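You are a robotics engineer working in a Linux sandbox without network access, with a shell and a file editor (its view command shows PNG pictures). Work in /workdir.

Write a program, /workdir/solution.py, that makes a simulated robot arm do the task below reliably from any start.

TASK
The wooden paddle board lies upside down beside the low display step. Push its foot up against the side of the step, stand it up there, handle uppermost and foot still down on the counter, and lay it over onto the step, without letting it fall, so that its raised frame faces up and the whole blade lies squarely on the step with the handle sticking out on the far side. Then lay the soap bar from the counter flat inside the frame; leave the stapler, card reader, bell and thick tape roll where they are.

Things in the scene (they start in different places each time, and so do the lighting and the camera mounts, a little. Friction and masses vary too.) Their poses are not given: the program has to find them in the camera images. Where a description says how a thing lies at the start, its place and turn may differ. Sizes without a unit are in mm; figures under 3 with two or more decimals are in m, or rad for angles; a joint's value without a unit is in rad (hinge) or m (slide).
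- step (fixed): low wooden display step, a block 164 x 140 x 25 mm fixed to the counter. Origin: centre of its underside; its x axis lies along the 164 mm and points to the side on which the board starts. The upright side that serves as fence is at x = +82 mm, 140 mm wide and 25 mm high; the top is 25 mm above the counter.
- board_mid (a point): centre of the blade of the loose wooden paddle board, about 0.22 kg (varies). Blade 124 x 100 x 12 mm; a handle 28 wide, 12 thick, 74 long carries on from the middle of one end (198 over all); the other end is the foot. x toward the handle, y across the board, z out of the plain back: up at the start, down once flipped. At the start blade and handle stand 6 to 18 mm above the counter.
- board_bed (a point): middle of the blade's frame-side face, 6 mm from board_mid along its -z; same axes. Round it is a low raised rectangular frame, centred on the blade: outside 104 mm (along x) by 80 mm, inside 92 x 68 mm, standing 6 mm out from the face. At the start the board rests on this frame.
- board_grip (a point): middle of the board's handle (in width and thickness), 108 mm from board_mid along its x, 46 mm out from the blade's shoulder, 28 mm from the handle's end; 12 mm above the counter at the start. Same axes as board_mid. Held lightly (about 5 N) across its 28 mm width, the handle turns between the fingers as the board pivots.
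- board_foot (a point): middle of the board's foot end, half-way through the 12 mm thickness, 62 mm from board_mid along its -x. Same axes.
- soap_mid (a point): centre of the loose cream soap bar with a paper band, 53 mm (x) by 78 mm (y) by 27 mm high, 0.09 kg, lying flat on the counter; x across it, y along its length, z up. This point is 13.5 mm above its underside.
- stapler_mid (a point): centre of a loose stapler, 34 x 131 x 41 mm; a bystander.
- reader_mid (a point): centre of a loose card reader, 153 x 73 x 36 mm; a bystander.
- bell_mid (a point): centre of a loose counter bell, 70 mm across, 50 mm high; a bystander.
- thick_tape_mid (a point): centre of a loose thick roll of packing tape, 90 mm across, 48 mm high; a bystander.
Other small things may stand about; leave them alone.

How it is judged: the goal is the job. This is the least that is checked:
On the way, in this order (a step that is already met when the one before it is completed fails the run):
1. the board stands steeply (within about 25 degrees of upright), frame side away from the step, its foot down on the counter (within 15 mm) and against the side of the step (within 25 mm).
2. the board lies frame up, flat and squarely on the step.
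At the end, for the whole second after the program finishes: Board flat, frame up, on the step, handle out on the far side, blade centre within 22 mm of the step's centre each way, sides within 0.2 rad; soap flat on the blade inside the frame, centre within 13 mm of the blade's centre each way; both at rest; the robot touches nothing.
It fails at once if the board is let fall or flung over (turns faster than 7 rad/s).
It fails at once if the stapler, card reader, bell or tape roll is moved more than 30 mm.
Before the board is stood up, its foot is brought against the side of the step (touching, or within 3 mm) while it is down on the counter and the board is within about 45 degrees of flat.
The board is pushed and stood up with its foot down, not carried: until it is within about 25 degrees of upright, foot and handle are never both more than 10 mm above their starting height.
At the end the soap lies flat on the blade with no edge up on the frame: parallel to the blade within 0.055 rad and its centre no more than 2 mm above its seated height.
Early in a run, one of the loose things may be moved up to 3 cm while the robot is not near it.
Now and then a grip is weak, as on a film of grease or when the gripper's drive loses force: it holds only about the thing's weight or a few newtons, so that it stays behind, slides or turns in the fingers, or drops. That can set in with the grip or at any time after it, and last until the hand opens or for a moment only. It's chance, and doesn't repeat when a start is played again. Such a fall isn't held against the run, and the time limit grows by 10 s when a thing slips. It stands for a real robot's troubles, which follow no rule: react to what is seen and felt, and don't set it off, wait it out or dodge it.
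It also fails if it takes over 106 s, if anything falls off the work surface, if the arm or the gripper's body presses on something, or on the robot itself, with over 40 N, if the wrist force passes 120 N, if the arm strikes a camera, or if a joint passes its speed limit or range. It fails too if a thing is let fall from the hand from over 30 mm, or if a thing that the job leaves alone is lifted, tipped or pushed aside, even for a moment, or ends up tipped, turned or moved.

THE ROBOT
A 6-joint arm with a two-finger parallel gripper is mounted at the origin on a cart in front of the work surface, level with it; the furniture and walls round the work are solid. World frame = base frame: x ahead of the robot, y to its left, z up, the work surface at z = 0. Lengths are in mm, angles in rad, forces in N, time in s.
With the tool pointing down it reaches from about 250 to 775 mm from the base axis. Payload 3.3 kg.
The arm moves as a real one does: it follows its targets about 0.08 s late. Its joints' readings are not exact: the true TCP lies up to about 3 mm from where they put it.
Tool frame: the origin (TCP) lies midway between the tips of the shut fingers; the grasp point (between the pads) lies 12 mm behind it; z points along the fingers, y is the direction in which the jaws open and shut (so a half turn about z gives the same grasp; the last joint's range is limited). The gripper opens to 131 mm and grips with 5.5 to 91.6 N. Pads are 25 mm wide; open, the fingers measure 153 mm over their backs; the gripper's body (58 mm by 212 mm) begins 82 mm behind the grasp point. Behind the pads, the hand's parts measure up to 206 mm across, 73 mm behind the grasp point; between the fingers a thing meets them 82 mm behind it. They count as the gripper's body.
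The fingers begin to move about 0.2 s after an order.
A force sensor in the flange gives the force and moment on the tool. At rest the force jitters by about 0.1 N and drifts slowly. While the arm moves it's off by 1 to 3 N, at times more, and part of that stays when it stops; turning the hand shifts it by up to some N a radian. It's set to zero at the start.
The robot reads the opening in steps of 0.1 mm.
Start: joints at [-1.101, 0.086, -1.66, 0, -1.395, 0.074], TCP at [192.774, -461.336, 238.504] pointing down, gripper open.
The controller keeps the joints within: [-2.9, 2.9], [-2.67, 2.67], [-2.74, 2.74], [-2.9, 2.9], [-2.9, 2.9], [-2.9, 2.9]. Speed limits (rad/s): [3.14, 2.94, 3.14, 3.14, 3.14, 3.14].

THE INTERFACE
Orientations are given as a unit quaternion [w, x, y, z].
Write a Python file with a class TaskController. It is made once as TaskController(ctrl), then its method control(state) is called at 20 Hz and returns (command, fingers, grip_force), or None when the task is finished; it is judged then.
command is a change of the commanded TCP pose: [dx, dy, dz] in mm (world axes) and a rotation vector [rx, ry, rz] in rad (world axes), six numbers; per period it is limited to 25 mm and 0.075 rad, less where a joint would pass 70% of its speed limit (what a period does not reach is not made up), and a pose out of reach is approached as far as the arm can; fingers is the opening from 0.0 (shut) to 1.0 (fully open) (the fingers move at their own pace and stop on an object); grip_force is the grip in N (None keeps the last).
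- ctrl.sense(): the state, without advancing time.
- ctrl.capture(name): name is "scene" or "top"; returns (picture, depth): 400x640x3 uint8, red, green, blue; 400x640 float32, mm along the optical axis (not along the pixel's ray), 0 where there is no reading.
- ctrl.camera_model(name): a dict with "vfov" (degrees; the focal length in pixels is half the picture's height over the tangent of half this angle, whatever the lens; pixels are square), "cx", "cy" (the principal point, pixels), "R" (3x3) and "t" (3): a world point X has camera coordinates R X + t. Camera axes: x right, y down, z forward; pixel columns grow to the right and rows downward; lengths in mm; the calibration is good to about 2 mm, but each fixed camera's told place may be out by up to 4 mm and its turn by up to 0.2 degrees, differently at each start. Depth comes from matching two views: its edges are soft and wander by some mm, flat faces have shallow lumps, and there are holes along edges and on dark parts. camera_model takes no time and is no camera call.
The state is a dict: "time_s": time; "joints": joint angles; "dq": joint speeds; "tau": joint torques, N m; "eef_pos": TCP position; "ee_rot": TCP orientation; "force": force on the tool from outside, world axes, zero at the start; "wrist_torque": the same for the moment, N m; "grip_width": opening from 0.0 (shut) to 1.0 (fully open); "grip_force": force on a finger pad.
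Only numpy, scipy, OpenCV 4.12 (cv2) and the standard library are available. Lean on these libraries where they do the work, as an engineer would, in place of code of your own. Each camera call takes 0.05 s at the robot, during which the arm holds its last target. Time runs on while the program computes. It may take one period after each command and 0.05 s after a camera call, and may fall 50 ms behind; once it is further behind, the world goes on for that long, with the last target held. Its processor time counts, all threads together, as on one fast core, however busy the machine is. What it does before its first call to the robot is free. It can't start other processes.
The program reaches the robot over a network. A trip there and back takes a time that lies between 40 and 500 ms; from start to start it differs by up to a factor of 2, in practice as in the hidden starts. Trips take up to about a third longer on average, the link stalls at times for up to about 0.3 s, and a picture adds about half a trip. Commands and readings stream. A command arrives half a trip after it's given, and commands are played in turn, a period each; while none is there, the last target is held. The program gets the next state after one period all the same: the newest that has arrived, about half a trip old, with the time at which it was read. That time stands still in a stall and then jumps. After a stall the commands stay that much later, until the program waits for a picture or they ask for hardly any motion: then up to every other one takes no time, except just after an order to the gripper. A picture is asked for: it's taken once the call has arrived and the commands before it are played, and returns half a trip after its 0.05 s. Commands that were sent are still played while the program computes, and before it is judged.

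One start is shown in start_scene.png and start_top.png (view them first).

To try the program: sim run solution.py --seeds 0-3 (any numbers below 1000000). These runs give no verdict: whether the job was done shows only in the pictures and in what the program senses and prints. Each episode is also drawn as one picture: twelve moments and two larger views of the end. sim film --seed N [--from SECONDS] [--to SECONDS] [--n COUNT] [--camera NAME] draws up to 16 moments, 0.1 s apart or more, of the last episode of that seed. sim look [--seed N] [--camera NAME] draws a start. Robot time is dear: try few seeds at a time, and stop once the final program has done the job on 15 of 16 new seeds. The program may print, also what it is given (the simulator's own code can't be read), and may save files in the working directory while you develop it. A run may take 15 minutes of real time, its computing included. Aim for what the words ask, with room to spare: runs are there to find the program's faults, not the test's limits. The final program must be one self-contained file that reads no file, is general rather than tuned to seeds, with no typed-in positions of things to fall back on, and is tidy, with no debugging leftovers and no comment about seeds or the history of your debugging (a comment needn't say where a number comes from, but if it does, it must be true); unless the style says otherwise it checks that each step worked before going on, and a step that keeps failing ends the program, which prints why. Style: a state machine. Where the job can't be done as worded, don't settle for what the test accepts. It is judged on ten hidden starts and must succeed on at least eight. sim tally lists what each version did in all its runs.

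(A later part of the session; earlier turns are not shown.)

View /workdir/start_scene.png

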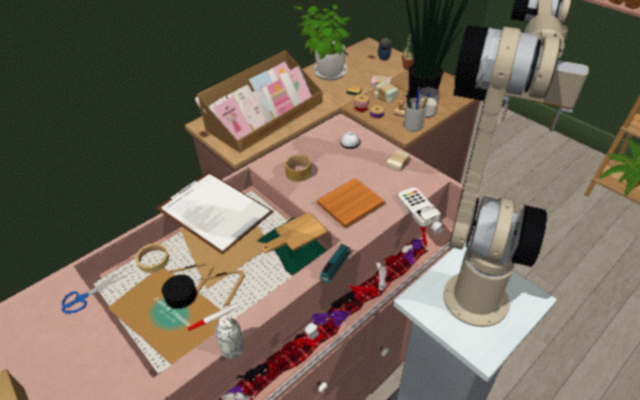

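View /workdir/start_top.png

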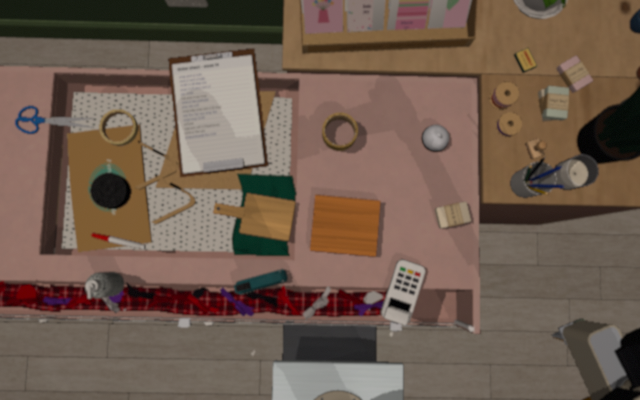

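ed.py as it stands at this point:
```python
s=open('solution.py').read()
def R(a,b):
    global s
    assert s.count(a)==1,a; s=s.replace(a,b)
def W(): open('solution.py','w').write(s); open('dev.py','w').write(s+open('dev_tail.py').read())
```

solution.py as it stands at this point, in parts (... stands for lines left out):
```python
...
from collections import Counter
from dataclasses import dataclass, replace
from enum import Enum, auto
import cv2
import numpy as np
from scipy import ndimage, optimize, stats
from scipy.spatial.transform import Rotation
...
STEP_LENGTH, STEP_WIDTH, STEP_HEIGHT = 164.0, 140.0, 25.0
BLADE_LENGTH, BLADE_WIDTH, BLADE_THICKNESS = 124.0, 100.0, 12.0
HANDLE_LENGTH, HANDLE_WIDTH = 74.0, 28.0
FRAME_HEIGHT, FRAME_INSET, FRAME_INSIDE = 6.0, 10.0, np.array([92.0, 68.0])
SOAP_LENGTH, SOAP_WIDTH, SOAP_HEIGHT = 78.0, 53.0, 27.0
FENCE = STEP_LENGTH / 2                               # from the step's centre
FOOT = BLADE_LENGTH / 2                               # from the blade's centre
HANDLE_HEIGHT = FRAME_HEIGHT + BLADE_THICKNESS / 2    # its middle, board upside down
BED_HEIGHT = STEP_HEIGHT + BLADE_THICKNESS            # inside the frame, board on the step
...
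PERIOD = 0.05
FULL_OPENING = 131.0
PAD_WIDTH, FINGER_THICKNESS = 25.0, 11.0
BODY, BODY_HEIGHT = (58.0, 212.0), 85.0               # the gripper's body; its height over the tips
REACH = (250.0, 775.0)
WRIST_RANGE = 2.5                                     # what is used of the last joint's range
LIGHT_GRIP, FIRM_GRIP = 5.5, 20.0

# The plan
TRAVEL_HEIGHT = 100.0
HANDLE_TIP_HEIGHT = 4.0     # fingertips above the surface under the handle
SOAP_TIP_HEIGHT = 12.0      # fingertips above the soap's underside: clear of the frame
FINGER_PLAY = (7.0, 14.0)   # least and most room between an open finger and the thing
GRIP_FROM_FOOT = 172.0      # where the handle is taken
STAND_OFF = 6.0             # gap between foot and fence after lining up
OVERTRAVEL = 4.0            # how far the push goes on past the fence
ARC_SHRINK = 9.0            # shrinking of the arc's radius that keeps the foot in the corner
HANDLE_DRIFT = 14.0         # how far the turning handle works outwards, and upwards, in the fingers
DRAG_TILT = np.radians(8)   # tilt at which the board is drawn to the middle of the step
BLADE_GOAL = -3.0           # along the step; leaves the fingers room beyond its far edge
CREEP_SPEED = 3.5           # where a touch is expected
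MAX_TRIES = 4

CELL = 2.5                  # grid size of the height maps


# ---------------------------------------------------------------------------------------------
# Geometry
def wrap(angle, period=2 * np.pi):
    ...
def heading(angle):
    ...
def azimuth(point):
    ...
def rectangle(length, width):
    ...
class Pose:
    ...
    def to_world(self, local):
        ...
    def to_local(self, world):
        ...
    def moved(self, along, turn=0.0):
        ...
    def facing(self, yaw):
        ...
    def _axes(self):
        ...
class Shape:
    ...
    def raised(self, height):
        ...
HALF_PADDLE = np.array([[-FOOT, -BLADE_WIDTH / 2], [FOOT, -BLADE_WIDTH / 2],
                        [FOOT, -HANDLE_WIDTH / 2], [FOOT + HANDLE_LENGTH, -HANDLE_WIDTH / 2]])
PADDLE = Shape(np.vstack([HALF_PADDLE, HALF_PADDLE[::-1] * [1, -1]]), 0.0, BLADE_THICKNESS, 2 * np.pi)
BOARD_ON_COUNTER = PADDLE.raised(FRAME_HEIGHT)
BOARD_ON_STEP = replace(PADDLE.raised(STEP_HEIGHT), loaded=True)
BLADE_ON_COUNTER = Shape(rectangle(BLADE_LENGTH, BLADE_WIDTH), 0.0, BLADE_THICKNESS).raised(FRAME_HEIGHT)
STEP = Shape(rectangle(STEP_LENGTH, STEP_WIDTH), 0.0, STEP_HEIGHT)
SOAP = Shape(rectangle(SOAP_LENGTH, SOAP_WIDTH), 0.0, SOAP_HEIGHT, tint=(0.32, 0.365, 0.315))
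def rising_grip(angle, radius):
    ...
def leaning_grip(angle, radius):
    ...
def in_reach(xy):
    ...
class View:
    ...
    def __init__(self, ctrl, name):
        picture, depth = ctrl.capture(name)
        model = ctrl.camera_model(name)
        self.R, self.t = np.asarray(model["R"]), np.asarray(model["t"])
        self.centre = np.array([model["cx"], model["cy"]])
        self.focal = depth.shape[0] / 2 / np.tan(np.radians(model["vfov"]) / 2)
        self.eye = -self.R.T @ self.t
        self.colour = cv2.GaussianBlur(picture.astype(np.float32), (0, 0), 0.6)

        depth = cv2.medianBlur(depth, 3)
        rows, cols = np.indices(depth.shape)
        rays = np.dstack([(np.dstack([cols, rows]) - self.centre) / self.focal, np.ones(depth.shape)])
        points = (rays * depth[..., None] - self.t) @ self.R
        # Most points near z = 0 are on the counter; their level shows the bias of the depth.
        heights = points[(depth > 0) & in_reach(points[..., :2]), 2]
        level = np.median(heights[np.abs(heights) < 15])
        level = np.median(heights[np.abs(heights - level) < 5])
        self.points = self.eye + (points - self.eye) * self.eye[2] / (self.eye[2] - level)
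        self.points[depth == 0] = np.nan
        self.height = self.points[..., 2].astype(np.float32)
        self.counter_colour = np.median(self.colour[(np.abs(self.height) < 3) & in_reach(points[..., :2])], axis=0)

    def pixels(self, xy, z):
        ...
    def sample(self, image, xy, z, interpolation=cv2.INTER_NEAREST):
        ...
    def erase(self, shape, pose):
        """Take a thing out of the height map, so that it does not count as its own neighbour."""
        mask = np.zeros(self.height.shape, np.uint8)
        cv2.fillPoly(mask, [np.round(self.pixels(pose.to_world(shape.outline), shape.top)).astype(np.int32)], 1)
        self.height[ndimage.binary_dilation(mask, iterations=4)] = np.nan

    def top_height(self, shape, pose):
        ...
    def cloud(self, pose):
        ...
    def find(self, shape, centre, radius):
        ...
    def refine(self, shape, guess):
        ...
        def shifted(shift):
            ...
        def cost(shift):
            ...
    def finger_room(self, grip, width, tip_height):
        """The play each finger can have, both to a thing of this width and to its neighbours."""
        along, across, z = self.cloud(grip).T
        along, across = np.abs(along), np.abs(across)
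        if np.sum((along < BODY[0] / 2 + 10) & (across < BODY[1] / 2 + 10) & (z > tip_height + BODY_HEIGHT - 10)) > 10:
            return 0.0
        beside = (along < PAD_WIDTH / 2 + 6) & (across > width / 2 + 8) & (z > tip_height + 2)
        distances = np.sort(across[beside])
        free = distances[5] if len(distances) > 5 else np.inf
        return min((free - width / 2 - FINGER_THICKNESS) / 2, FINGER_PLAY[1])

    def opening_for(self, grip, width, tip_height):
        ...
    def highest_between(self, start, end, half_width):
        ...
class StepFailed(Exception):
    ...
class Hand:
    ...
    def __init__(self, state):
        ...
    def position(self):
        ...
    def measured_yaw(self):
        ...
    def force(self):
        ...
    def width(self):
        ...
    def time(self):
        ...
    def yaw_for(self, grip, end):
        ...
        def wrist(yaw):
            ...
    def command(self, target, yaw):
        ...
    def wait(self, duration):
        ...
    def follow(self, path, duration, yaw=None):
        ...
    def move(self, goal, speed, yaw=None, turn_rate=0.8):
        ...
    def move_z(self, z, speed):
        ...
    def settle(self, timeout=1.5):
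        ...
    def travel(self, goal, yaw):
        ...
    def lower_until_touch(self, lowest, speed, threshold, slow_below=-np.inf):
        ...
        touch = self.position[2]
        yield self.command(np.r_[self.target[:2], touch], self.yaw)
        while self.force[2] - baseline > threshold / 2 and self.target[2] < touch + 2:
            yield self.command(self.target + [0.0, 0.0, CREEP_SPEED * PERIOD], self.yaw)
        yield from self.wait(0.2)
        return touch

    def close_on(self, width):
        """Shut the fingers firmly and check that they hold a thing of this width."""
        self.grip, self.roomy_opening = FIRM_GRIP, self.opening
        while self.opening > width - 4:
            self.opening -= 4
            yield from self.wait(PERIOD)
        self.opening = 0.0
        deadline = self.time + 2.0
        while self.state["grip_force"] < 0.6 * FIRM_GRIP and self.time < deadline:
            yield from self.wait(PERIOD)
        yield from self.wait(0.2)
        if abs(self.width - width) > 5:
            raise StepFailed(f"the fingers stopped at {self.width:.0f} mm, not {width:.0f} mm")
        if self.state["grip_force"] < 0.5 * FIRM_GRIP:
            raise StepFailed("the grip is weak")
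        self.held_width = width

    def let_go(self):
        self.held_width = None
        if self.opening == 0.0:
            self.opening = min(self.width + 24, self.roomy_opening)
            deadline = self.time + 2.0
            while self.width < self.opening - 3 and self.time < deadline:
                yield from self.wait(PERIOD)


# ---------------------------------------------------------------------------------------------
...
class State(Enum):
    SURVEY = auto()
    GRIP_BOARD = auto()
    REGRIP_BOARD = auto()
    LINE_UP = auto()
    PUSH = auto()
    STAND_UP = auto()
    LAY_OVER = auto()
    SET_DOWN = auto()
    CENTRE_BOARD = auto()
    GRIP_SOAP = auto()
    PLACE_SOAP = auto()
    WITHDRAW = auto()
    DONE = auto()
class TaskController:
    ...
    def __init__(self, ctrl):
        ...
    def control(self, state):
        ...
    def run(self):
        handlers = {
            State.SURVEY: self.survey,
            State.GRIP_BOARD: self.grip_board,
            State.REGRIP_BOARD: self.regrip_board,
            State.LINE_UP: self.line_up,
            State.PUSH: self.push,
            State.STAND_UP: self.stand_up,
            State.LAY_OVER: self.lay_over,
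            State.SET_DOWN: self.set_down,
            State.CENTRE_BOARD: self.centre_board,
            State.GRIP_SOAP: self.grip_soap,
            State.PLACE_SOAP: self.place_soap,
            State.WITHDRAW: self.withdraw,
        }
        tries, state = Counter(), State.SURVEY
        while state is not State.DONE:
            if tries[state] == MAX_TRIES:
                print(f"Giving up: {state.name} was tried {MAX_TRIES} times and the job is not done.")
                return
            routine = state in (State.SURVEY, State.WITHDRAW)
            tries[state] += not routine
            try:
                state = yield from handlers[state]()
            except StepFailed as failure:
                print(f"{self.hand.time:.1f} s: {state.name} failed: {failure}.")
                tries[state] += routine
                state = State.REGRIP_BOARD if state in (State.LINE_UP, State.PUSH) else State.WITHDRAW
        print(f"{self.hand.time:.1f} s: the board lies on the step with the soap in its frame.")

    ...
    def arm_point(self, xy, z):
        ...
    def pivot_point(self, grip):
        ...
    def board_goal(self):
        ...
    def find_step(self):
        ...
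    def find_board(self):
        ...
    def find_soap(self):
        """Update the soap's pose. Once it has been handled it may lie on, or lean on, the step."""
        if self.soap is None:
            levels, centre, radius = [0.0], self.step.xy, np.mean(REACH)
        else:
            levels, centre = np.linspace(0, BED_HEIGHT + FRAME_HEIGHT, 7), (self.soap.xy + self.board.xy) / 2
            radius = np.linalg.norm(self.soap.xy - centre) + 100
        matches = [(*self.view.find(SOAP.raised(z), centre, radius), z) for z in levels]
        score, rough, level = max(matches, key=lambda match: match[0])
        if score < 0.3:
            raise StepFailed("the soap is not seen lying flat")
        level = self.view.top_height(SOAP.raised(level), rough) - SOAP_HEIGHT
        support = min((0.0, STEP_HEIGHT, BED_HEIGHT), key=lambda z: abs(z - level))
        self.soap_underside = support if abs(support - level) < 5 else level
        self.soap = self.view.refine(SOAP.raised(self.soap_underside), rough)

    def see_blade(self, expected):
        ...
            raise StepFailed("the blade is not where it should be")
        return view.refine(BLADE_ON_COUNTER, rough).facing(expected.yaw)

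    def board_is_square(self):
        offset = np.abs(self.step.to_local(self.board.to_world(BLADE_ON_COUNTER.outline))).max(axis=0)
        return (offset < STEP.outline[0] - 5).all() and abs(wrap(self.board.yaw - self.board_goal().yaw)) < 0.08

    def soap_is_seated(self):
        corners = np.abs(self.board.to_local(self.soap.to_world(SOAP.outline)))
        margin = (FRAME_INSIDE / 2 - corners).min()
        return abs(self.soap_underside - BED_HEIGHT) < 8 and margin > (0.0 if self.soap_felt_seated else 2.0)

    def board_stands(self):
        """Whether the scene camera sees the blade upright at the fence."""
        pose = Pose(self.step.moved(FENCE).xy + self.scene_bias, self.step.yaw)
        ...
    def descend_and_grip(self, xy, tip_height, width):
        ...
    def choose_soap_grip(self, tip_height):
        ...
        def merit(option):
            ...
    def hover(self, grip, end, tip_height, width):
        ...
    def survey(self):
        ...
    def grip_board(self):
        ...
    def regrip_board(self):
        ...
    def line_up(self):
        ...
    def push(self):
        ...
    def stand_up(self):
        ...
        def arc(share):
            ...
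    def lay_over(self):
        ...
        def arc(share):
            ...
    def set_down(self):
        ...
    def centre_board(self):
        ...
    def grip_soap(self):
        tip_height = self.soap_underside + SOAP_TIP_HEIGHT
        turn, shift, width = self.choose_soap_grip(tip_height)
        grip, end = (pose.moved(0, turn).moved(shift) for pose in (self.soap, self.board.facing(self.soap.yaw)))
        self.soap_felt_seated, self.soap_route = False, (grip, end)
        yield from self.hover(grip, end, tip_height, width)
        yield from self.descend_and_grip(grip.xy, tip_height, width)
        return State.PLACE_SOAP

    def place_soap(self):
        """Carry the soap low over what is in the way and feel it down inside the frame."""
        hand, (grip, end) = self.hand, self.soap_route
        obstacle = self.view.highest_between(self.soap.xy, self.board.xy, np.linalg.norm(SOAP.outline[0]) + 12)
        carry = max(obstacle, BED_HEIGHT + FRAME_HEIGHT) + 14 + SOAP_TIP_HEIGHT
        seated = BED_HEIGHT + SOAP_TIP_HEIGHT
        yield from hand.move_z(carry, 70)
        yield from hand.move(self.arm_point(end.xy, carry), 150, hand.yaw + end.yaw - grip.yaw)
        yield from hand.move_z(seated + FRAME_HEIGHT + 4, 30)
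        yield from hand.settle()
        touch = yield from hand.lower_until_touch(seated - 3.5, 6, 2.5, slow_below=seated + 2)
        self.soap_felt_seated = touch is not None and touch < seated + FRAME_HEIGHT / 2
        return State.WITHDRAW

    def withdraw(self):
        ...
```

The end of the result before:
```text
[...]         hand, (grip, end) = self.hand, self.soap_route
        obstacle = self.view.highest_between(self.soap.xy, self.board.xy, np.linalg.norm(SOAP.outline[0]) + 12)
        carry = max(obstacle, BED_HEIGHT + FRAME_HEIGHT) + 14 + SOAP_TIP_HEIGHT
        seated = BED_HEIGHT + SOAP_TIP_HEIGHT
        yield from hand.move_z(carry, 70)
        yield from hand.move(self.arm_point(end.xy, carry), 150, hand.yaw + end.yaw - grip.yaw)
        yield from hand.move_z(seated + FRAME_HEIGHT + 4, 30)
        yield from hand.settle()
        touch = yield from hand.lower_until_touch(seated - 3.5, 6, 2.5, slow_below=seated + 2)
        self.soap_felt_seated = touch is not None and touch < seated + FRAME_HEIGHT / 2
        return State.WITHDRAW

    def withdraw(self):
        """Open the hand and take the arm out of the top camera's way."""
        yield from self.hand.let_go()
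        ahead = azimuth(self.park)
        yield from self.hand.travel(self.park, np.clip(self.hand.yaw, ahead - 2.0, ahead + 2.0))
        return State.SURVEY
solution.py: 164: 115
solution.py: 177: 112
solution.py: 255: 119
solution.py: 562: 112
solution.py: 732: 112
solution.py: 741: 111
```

```bash
cd /workdir; python3 - <<'E'
from ed import *
import ed
def between(a,b):
    i=ed.s.index(a); return ed.s[i:ed.s.index(b,i)]
R(between("    def close_on(","    def let_go"),'''    def close_on(self, width):
        """Shut the fingers firmly on a thing of this width; a weak grip is taken once more."""
        self.grip, self.roomy_opening = FIRM_GRIP, self.opening
        for _ in range(2):
            while self.opening > width - 4:
                self.opening -= 4
                yield from self.wait(PERIOD)
            self.opening = 0.0
            deadline = self.time + 1.5
            while self.state["grip_force"] < 0.6 * FIRM_GRIP and self.time < deadline:
                yield from self.wait(PERIOD)
            yield from self.wait(0.2)
            if abs(self.width - width) > 5:
                raise StepFailed(f"the fingers stopped at {self.width:.0f} mm, not {width:.0f} mm")
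            if self.state["grip_force"] > 0.5 * FIRM_GRIP:
                self.held_width = width
                return
            print(f"{self.time:.1f} s: the grip is weak; opening the hand.")
            yield from self.let_go()
        raise StepFailed("the grip stays weak")

''')
R("MAX_TRIES = 4","MAX_TRIES = 5")
R('''        print(f"{self.hand.time:.1f} s: the board lies on the step with the soap in its frame.")
''','''        print(f"Done: the blade lies {np.linalg.norm(self.board.xy - self.step.xy):.1f} mm from the step's "
              f"centre, the soap {np.linalg.norm(self.soap.xy - self.board.xy):.1f} mm from the blade's.")
''')
R('''        self.counter_colour = np.median(self.colour[(np.abs(self.height) < 3) & in_reach(points[..., :2])], axis=0)
''','''        counter = (np.abs(self.height) < 3) & in_reach(points[..., :2])
        self.counter_colour = np.median(self.colour[counter], axis=0)
''')
R('''        cv2.fillPoly(mask, [np.round(self.pixels(pose.to_world(shape.outline), shape.top)).astype(np.int32)], 1)
''','''        corners = self.pixels(pose.to_world(shape.outline), shape.top)
        cv2.fillPoly(mask, [np.round(corners).astype(np.int32)], 1)
''')
R('''        if np.sum((along < BODY[0] / 2 + 10) & (across < BODY[1] / 2 + 10) & (z > tip_height + BODY_HEIGHT - 10)) > 10:
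''','''        under_body = (along < BODY[0] / 2 + 10) & (across < BODY[1] / 2 + 10)
        if np.sum(under_body & (z > tip_height + BODY_HEIGHT - 10)) > 10:
''')
R('''            levels, centre = np.linspace(0, BED_HEIGHT + FRAME_HEIGHT, 7), (self.soap.xy + self.board.xy) / 2
''','''            levels = np.linspace(0, BED_HEIGHT + FRAME_HEIGHT, 7)
            centre = (self.soap.xy + self.board.xy) / 2
''')
R('''        offset = np.abs(self.step.to_local(self.board.to_world(BLADE_ON_COUNTER.outline))).max(axis=0)
        return (offset < STEP.outline[0] - 5).all() and abs(wrap(self.board.yaw - self.board_goal().yaw)) < 0.08
''','''        """Whether the whole blade lies well inside the step's top, in line with it."""
        corners = np.abs(self.step.to_local(self.board.to_world(rectangle(BLADE_LENGTH, BLADE_WIDTH))))
        skew = wrap(self.board.yaw - self.board_goal().yaw)
        return (corners < STEP.outline[0] - 5).all() and abs(skew) < 0.08
''')
R('''    def soap_is_seated(self):
''','''    def soap_is_seated(self):
        """Whether the soap is seen inside the frame; more margin is asked if it was not felt down."""
''')
R('''        grip, end = (pose.moved(0, turn).moved(shift) for pose in (self.soap, self.board.facing(self.soap.yaw)))
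''','''        seat = self.board.facing(self.soap.yaw)
        grip, end = (pose.moved(0, turn).moved(shift) for pose in (self.soap, seat))
''')
R('''        obstacle = self.view.highest_between(self.soap.xy, self.board.xy, np.linalg.norm(SOAP.outline[0]) + 12)
''','''        half_width = np.linalg.norm(SOAP.outline[0]) + 12
        obstacle = self.view.highest_between(self.soap.xy, self.board.xy, half_width)
''')
R("STAND_OFF = 6.0 ","STAND_OFF = 6.0 ")
W()
E
sim run solution.py --seeds 100-103
```

```bash
cd /workdir; sim run solution.py --seeds 104-107; cat > ends.py <<'E'
import sys,glob,cv2,numpy as np,os
ims=[]
for s in sys.argv[1:]:
    f=max(glob.glob('pics/film_*_%s.png'%s),key=os.path.getmtime); im=cv2.imread(f)[675:]
    a=cv2.resize(im[120:340,230:500],None,fx=1.8,fy=1.8,interpolation=2); b=cv2.resize(im[165:285,850:1000],(486,390),interpolation=2)
    cv2.putText(a,s,(5,25),0,.9,(255,255,255),2); ims.append(np.vstack([a,b]))
cv2.imwrite('o.png',np.vstack([np.hstack(ims[i:i+4]) for i in range(0,len(ims),4)]))
E
python3 ends.py 100 101 102 103 104 105 106 107
```

View /workdir/o.png

```text
seed 100: ran (61.13 s, 4.45 s of it while the program computed)
  peaks (forces smoothed over 0.04 s; joint_speed as a share of its limit): {'wrist_N': 17.98, 'joint_speed': 0.43}
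  printed:
    45.0 s: the grip is weak; opening the hand.
    Done: the blade lies 4.1 mm from the step's centre, the soap 2.3 mm from the blade's.
seed 101: ran (57.22 s, 5.13 s of it while the program computed)
  peaks (forces smoothed over 0.04 s; joint_speed as a share of its limit): {'wrist_N': 13.14, 'joint_speed': 0.44}
  printed:
    Done: the blade lies 4.4 mm from the step's centre, the soap 1.3 mm from the blade's.
seed 102: ran (60.02 s, 4.92 s of it while the program computed)
  peaks (forces smoothed over 0.04 s; joint_speed as a share of its limit): {'wrist_N': 18.36, 'joint_speed': 0.45}
  printed:
    Done: the blade lies 7.7 mm from the step's centre, the soap 2.6 mm from the blade's.
seed 103: ran (55.83 s, 4.42 s of it while the program computed)
  peaks (forces smoothed over 0.04 s; joint_speed as a share of its limit): {'wrist_N': 13.12, 'joint_speed': 0.41}
  printed:
    Done: the blade lies 5.6 mm from the step's centre, the soap 1.2 mm from the blade's.
seed 100 drawn, picture: /workdir/pics/film_30_100.png
seed 101 drawn, picture: /workdir/pics/film_30_101.png
seed 102 drawn, picture: /workdir/pics/film_30_102.png
seed 103 drawn, picture: /workdir/pics/film_30_103.png
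4 run
```

```text
seed 104: ran (56.51 s, 4.4 s of it while the program computed)
  peaks (forces smoothed over 0.04 s; joint_speed as a share of its limit): {'wrist_N': 16.15, 'joint_speed': 0.45}
  printed:
    Done: the blade lies 1.0 mm from the step's centre, the soap 3.0 mm from the blade's.
seed 105: ran (63.11 s, 5.51 s of it while the program computed)
  peaks (forces smoothed over 0.04 s; joint_speed as a share of its limit): {'wrist_N': 15.46, 'joint_speed': 0.42}
  printed:
    47.1 s: the grip is weak; opening the hand.
    Done: the blade lies 5.8 mm from the step's centre, the soap 2.6 mm from the blade's.
seed 106: ran (59.28 s, 4.21 s of it while the program computed)
  peaks (forces smoothed over 0.04 s; joint_speed as a share of its limit): {'wrist_N': 8.96, 'joint_speed': 0.43}
  printed:
    Done: the blade lies 0.8 mm from the step's centre, the soap 1.1 mm from the blade's.
seed 107: ran (58.18 s, 4.72 s of it while the program computed)
  peaks (forces smoothed over 0.04 s; joint_speed as a share of its limit): {'wrist_N': 17.22, 'joint_speed': 0.41}
  printed:
    Done: the blade lies 4.4 mm from the step's centre, the soap 1.5 mm from the blade's.
seed 104 drawn, picture: /workdir/pics/film_34_104.png
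seed 105 drawn, picture: /workdir/pics/film_34_105.png
seed 106 drawn, picture: /workdir/pics/film_34_106.png
seed 107 drawn, picture: /workdir/pics/film_34_107.png
4 run
```

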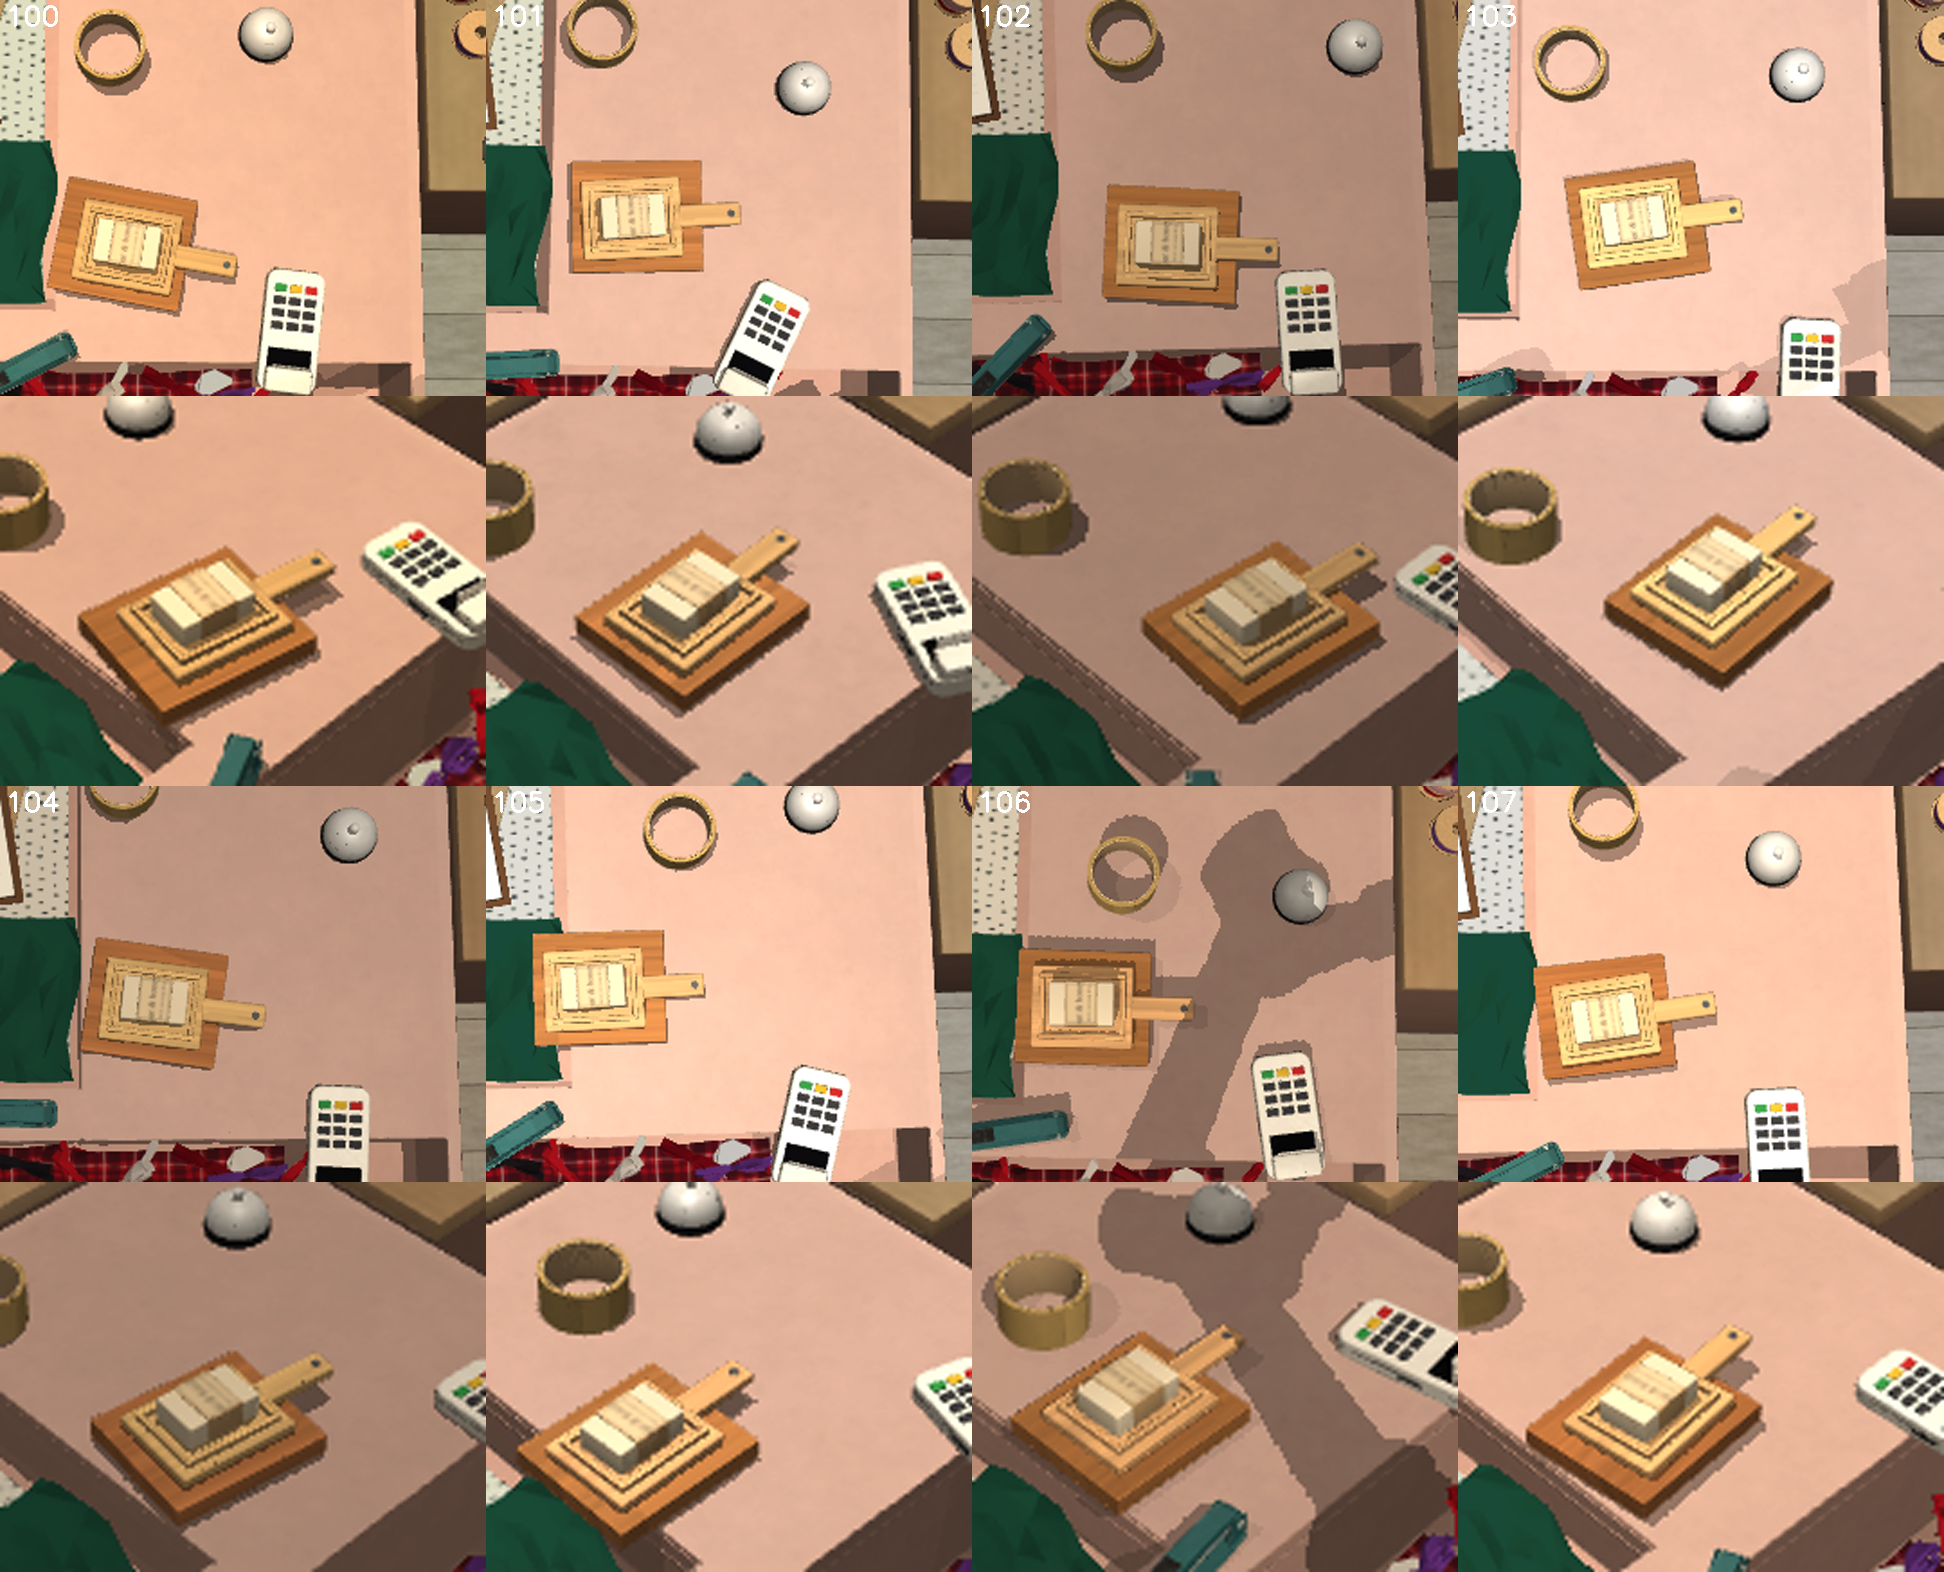

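```bash
cd /workdir; sim run solution.py --seeds 108-111; sim run solution.py --seeds 112-115; sim tally; python3 ends.py 108 109 110 111 112 113 114 115
```

View /workdir/o.png

```text
seed 108: ran (56.17 s, 5.31 s of it while the program computed)
  peaks (forces smoothed over 0.04 s; joint_speed as a share of its limit): {'wrist_N': 17.09, 'joint_speed': 0.42}
  printed:
    Done: the blade lies 1.8 mm from the step's centre, the soap 2.0 mm from the blade's.
seed 109: ran (58.43 s, 4.59 s of it while the program computed)
  peaks (forces smoothed over 0.04 s; joint_speed as a share of its limit): {'wrist_N': 9.57, 'joint_speed': 0.43}
  printed:
    Done: the blade lies 2.2 mm from the step's centre, the soap 2.4 mm from the blade's.
seed 110: ran (59.19 s, 4.72 s of it while the program computed)
  peaks (forces smoothed over 0.04 s; joint_speed as a share of its limit): {'wrist_N': 16.62, 'joint_speed': 0.43}
  printed:
    Done: the blade lies 2.2 mm from the step's centre, the soap 0.6 mm from the blade's.
seed 111: ran (55.84 s, 4.42 s of it while the program computed)
  peaks (forces smoothed over 0.04 s; joint_speed as a share of its limit): {'wrist_N': 16.77, 'joint_speed': 0.43}
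  printed:
    Done: the blade lies 3.4 mm from the step's centre, the soap 1.1 mm from the blade's.
seed 108 drawn, picture: /workdir/pics/film_38_108.png
seed 109 drawn, picture: /workdir/pics/film_38_109.png
seed 110 drawn, picture: /workdir/pics/film_38_110.png
seed 111 drawn, picture: /workdir/pics/film_38_111.png
4 run
seed 112: ran (55.89 s, 4.61 s of it while the program computed)
  peaks (forces smoothed over 0.04 s; joint_speed as a share of its limit): {'wrist_N': 17.52, 'joint_speed': 0.48}
  printed:
    Done: the blade lies 2.9 mm from the step's centre, the soap 3.2 mm from the blade's.
seed 113: ran (55.12 s, 4.72 s of it while the program computed)
  peaks (forces smoothed over 0.04 s; joint_speed as a share of its limit): {'wrist_N': 13.81, 'joint_speed': 0.46}
  printed:
    Done: the blade lies 7.4 mm from the step's centre, the soap 0.5 mm from the blade's.
seed 114: ran (58.08 s, 5.02 s of it while the program computed)
  peaks (forces smoothed over 0.04 s; joint_speed as a share of its limit): {'wrist_N': 15.78, 'joint_speed': 0.43}
  printed:
    Done: the blade lies 3.6 mm from the step's centre, the soap 1.3 mm from the blade's.
seed 115: ran (57.88 s, 4.95 s of it while the program computed)
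  peaks (forces smoothed over 0.04 s; joint_speed as a share of its limit): {'wrist_N': 16.7, 'joint_speed': 0.41}
  printed:
    Done: the blade lies 4.1 mm from the step's centre, the soap 1.5 mm from the blade's.
seed 112 drawn, picture: /workdir/pics/film_42_112.png
seed 113 drawn, picture: /workdir/pics/film_42_113.png
seed 114 drawn, picture: /workdir/pics/film_42_114.png
seed 115 drawn, picture: /workdir/pics/film_42_115.png
4 run
version 1, cap.py: 8 runs, on seeds 0-7; peak wrist force 0 N, highest fall 0 mm, largest shift of a thing to be left alone 0 mm
version 2, e1.py: 1 runs, on seeds 0; peak wrist force 42 N, highest fall 0 mm, largest shift of a thing to be left alone 0 mm
version 3, dev.py: 3 runs, on seeds 0-2; peak wrist force 28 N, highest fall 1 mm, largest shift of a thing to be left alone 0 mm
version 4, dev.py: 3 runs, on seeds 0-2; peak wrist force 28 N, highest fall 0 mm, largest shift of a thing to be left alone 0 mm
version 5, dev.py: 3 runs, on seeds 3-5; peak wrist force 10 N, highest fall 0 mm, largest shift of a thing to be left alone 0 mm
version 6, dev.py: 4 runs, on seeds 6-9; peak wrist force 22 N, highest fall 0 mm, largest shift of a thing to be left alone 0 mm
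version 7, dev.py: 4 runs, on seeds 10-13; peak wrist force 17 N, highest fall 0 mm, largest shift of a thing to be left alone 0 mm
version 8, solution.py as it stands: 16 runs, on seeds 100-115; peak wrist force 18 N, highest fall 1 mm, largest shift of a thing to be left alone 0 mm
```

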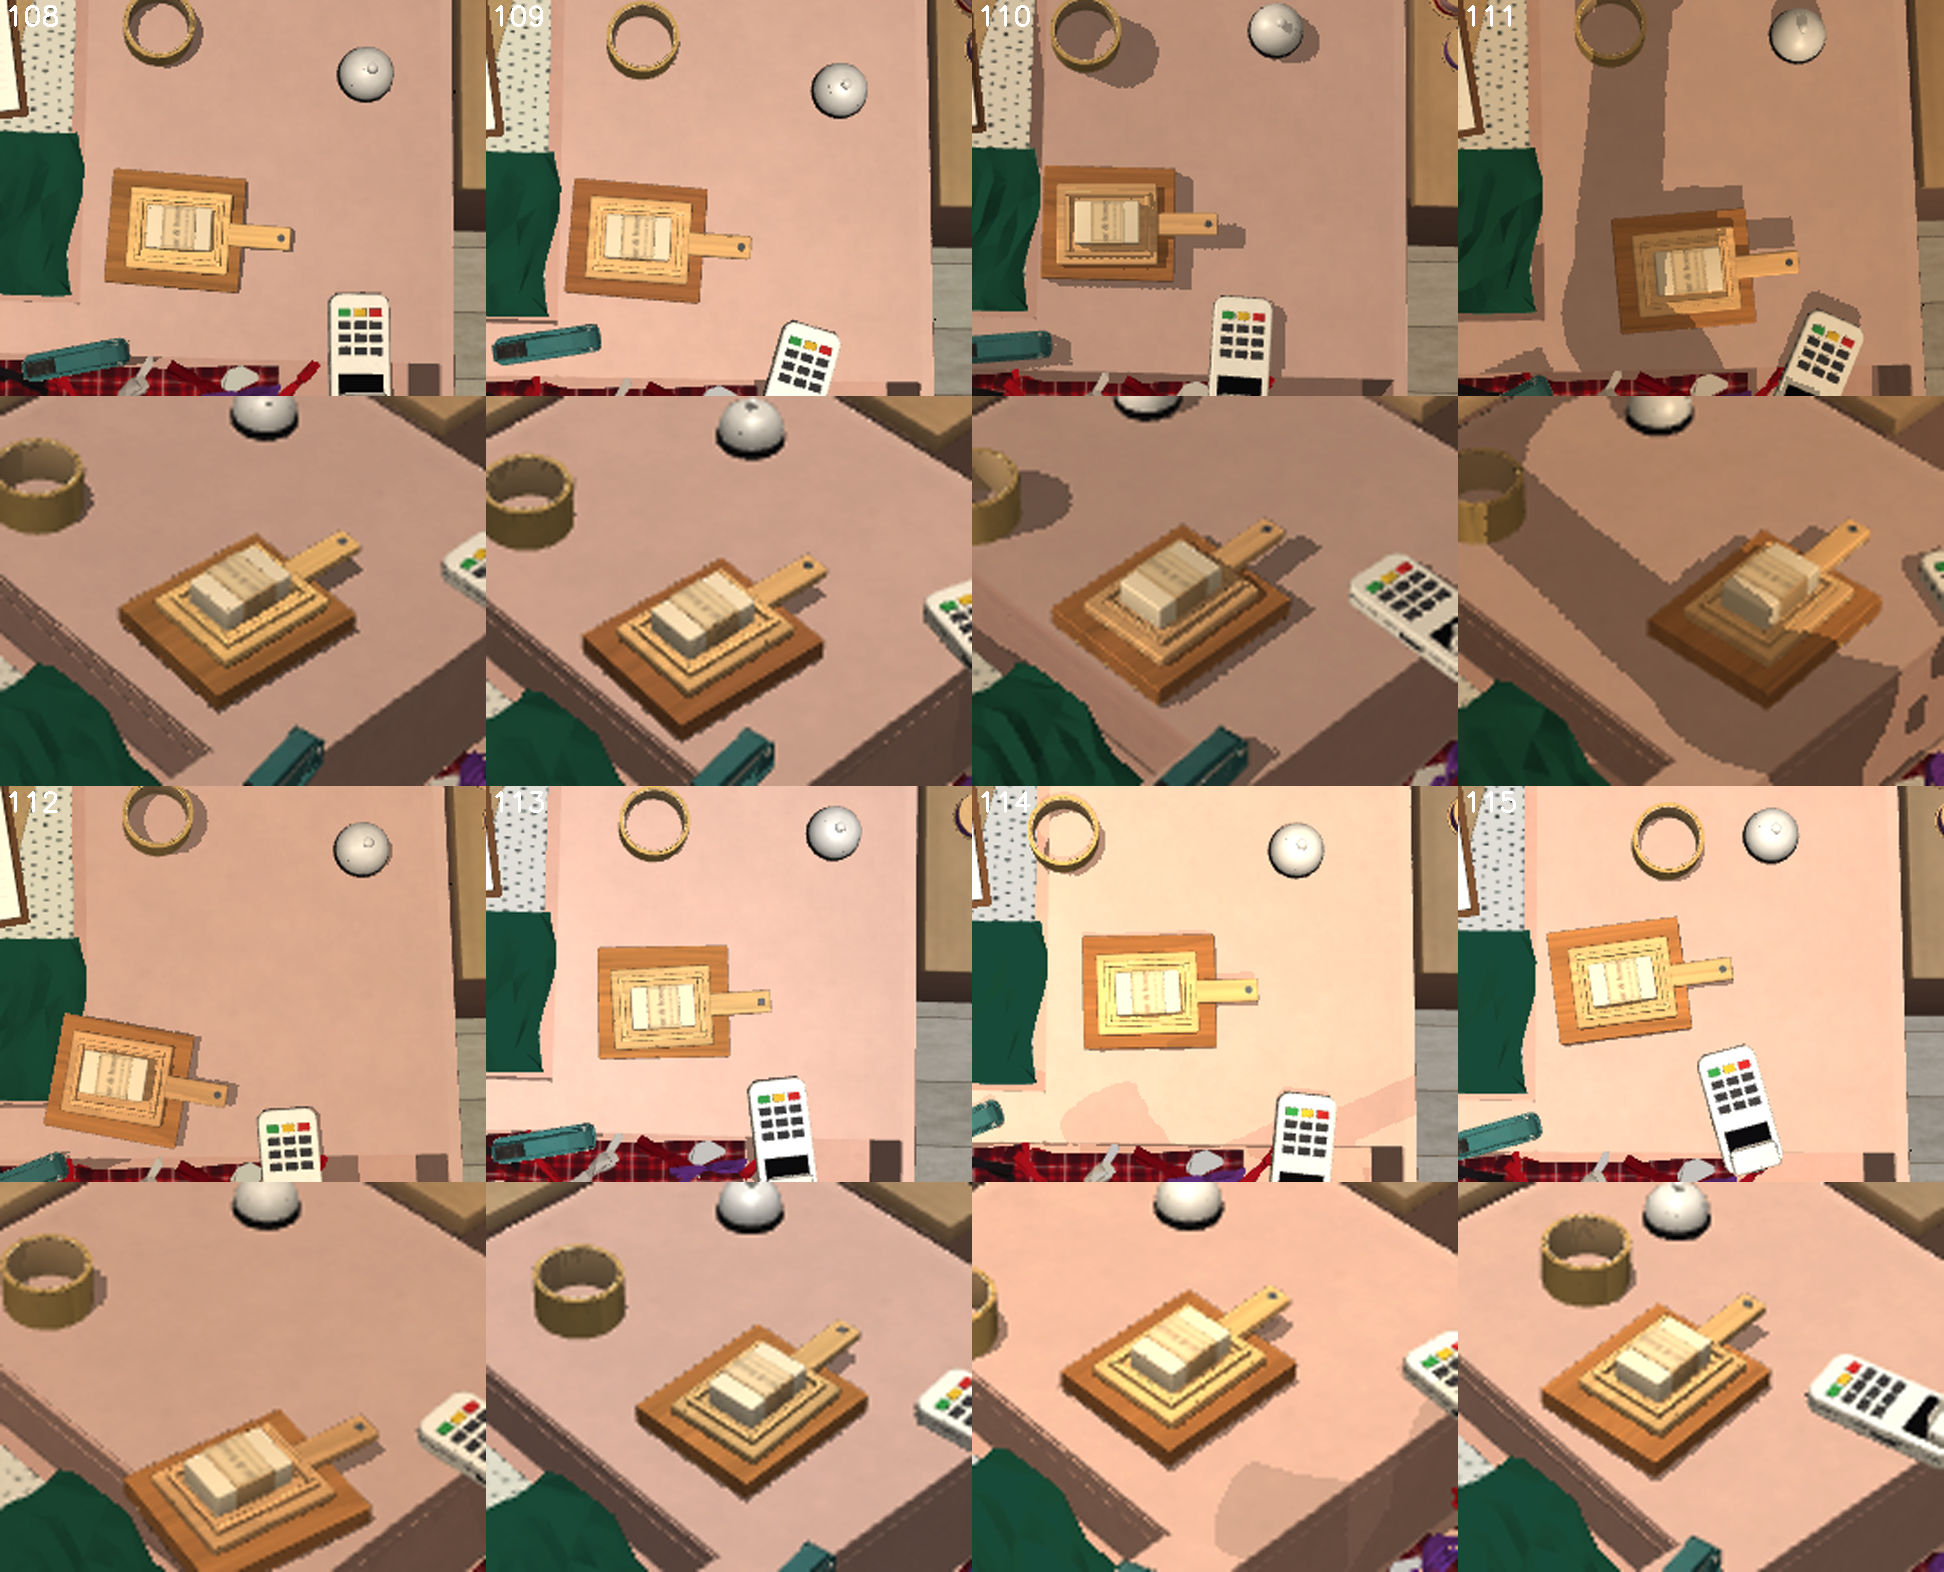

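```bash
cd /workdir; sim film --seed 113 --from 12 --to 27 --n 16; f=$(ls -t pics/part* | head -1); python3 -c "
import cv2,numpy as np
im=cv2.imread('$f'); t=[cv2.resize(im[r*225+70:r*225+170,c*300+90:c*300+215],None,fx=3.6,fy=3.6,interpolation=2) for r in range(4) for c in range(4)]
cv2.imwrite('o.png',np.vstack([np.hstack(t[i:i+4]) for i in range(0,16,4)]))"; grep -n -i "seed\|pickle\|open(" solution.py
```

View /workdir/o.png

```text
picture: /workdir/pics/part_1_113.png
```

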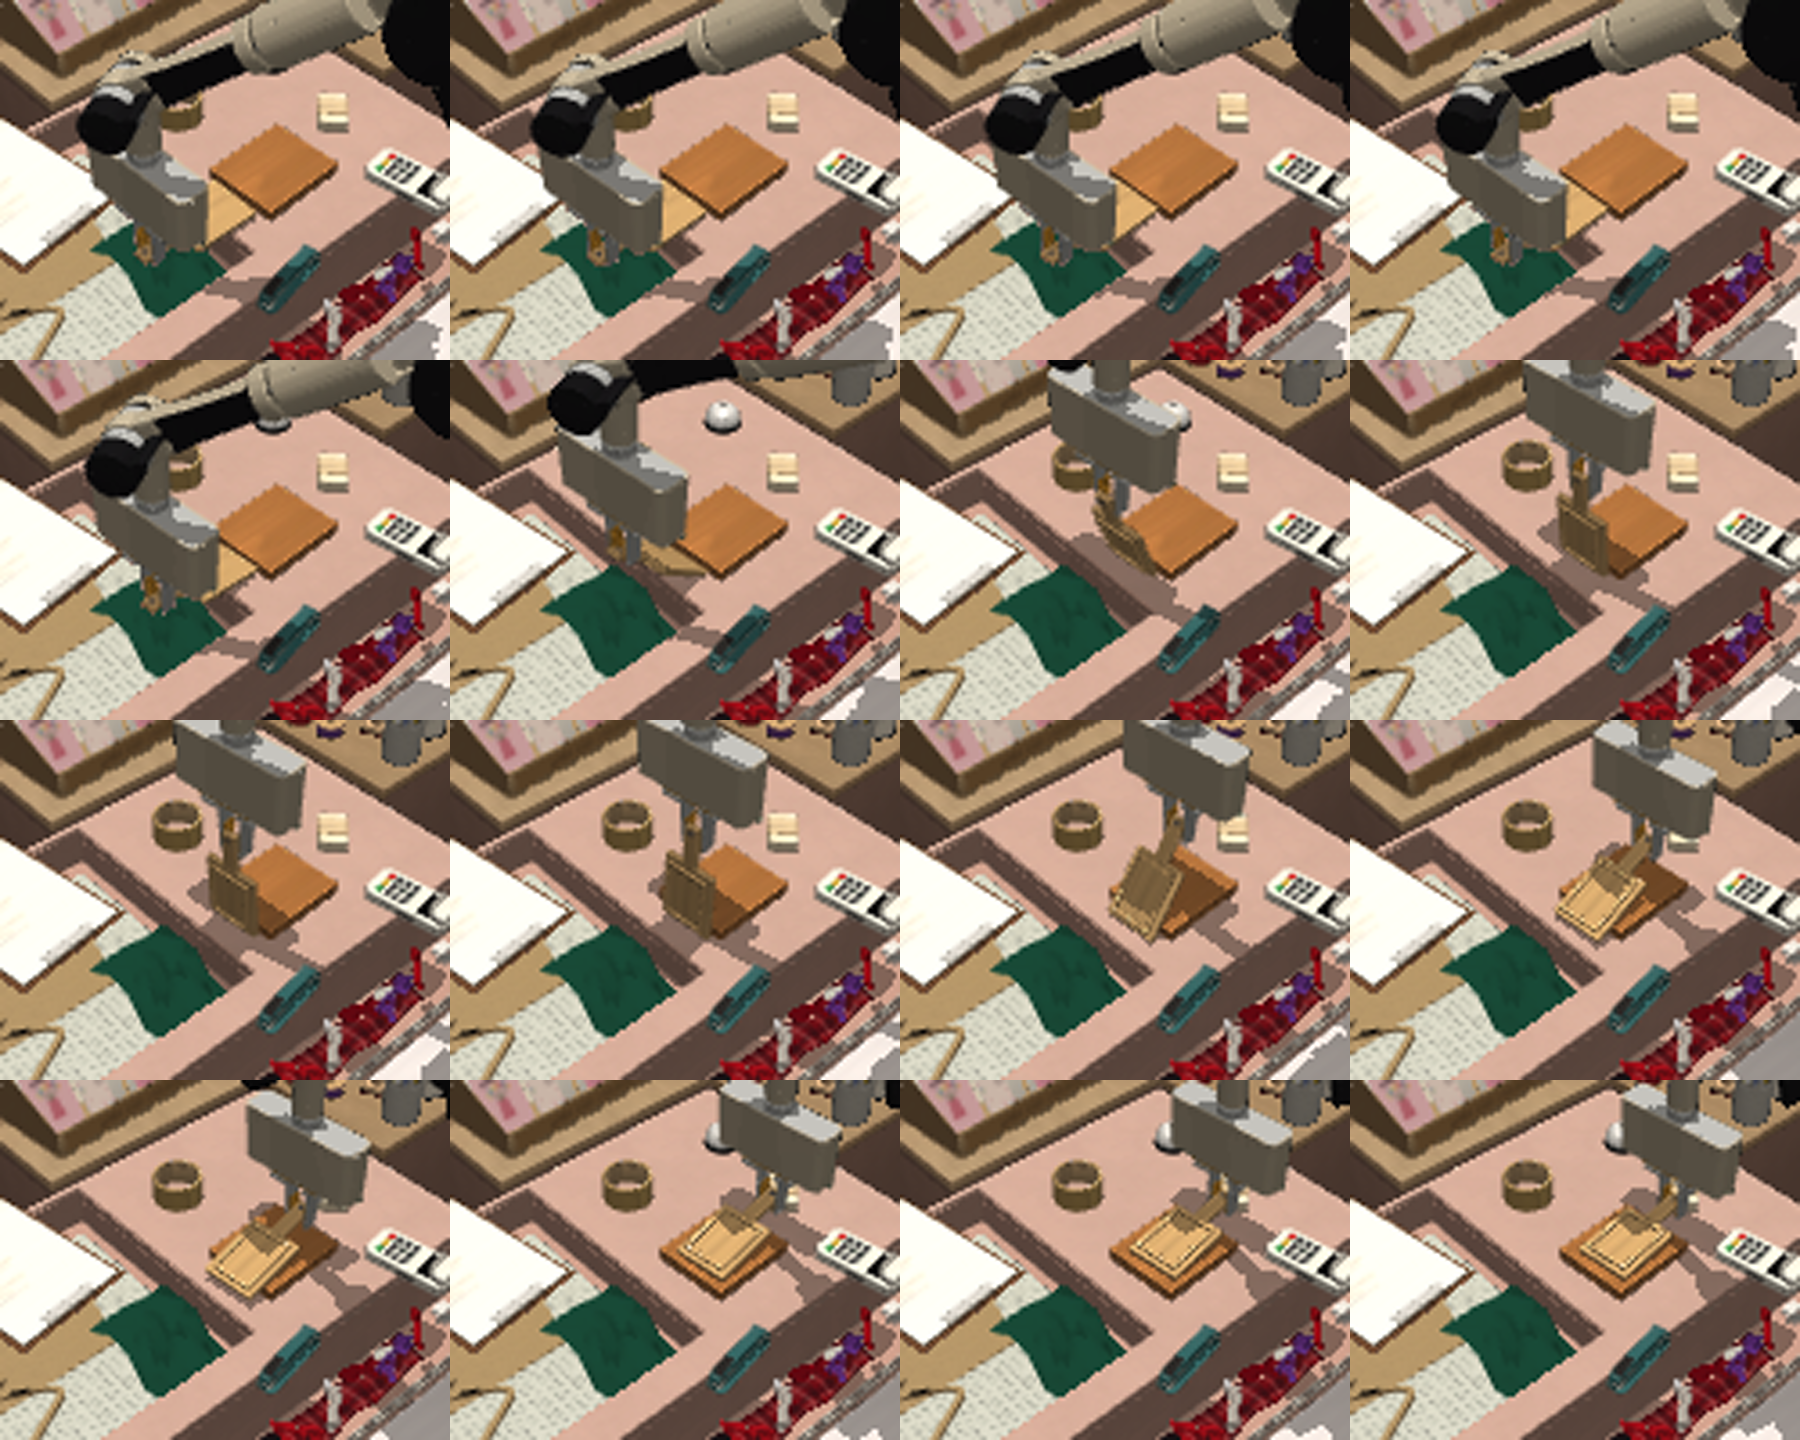

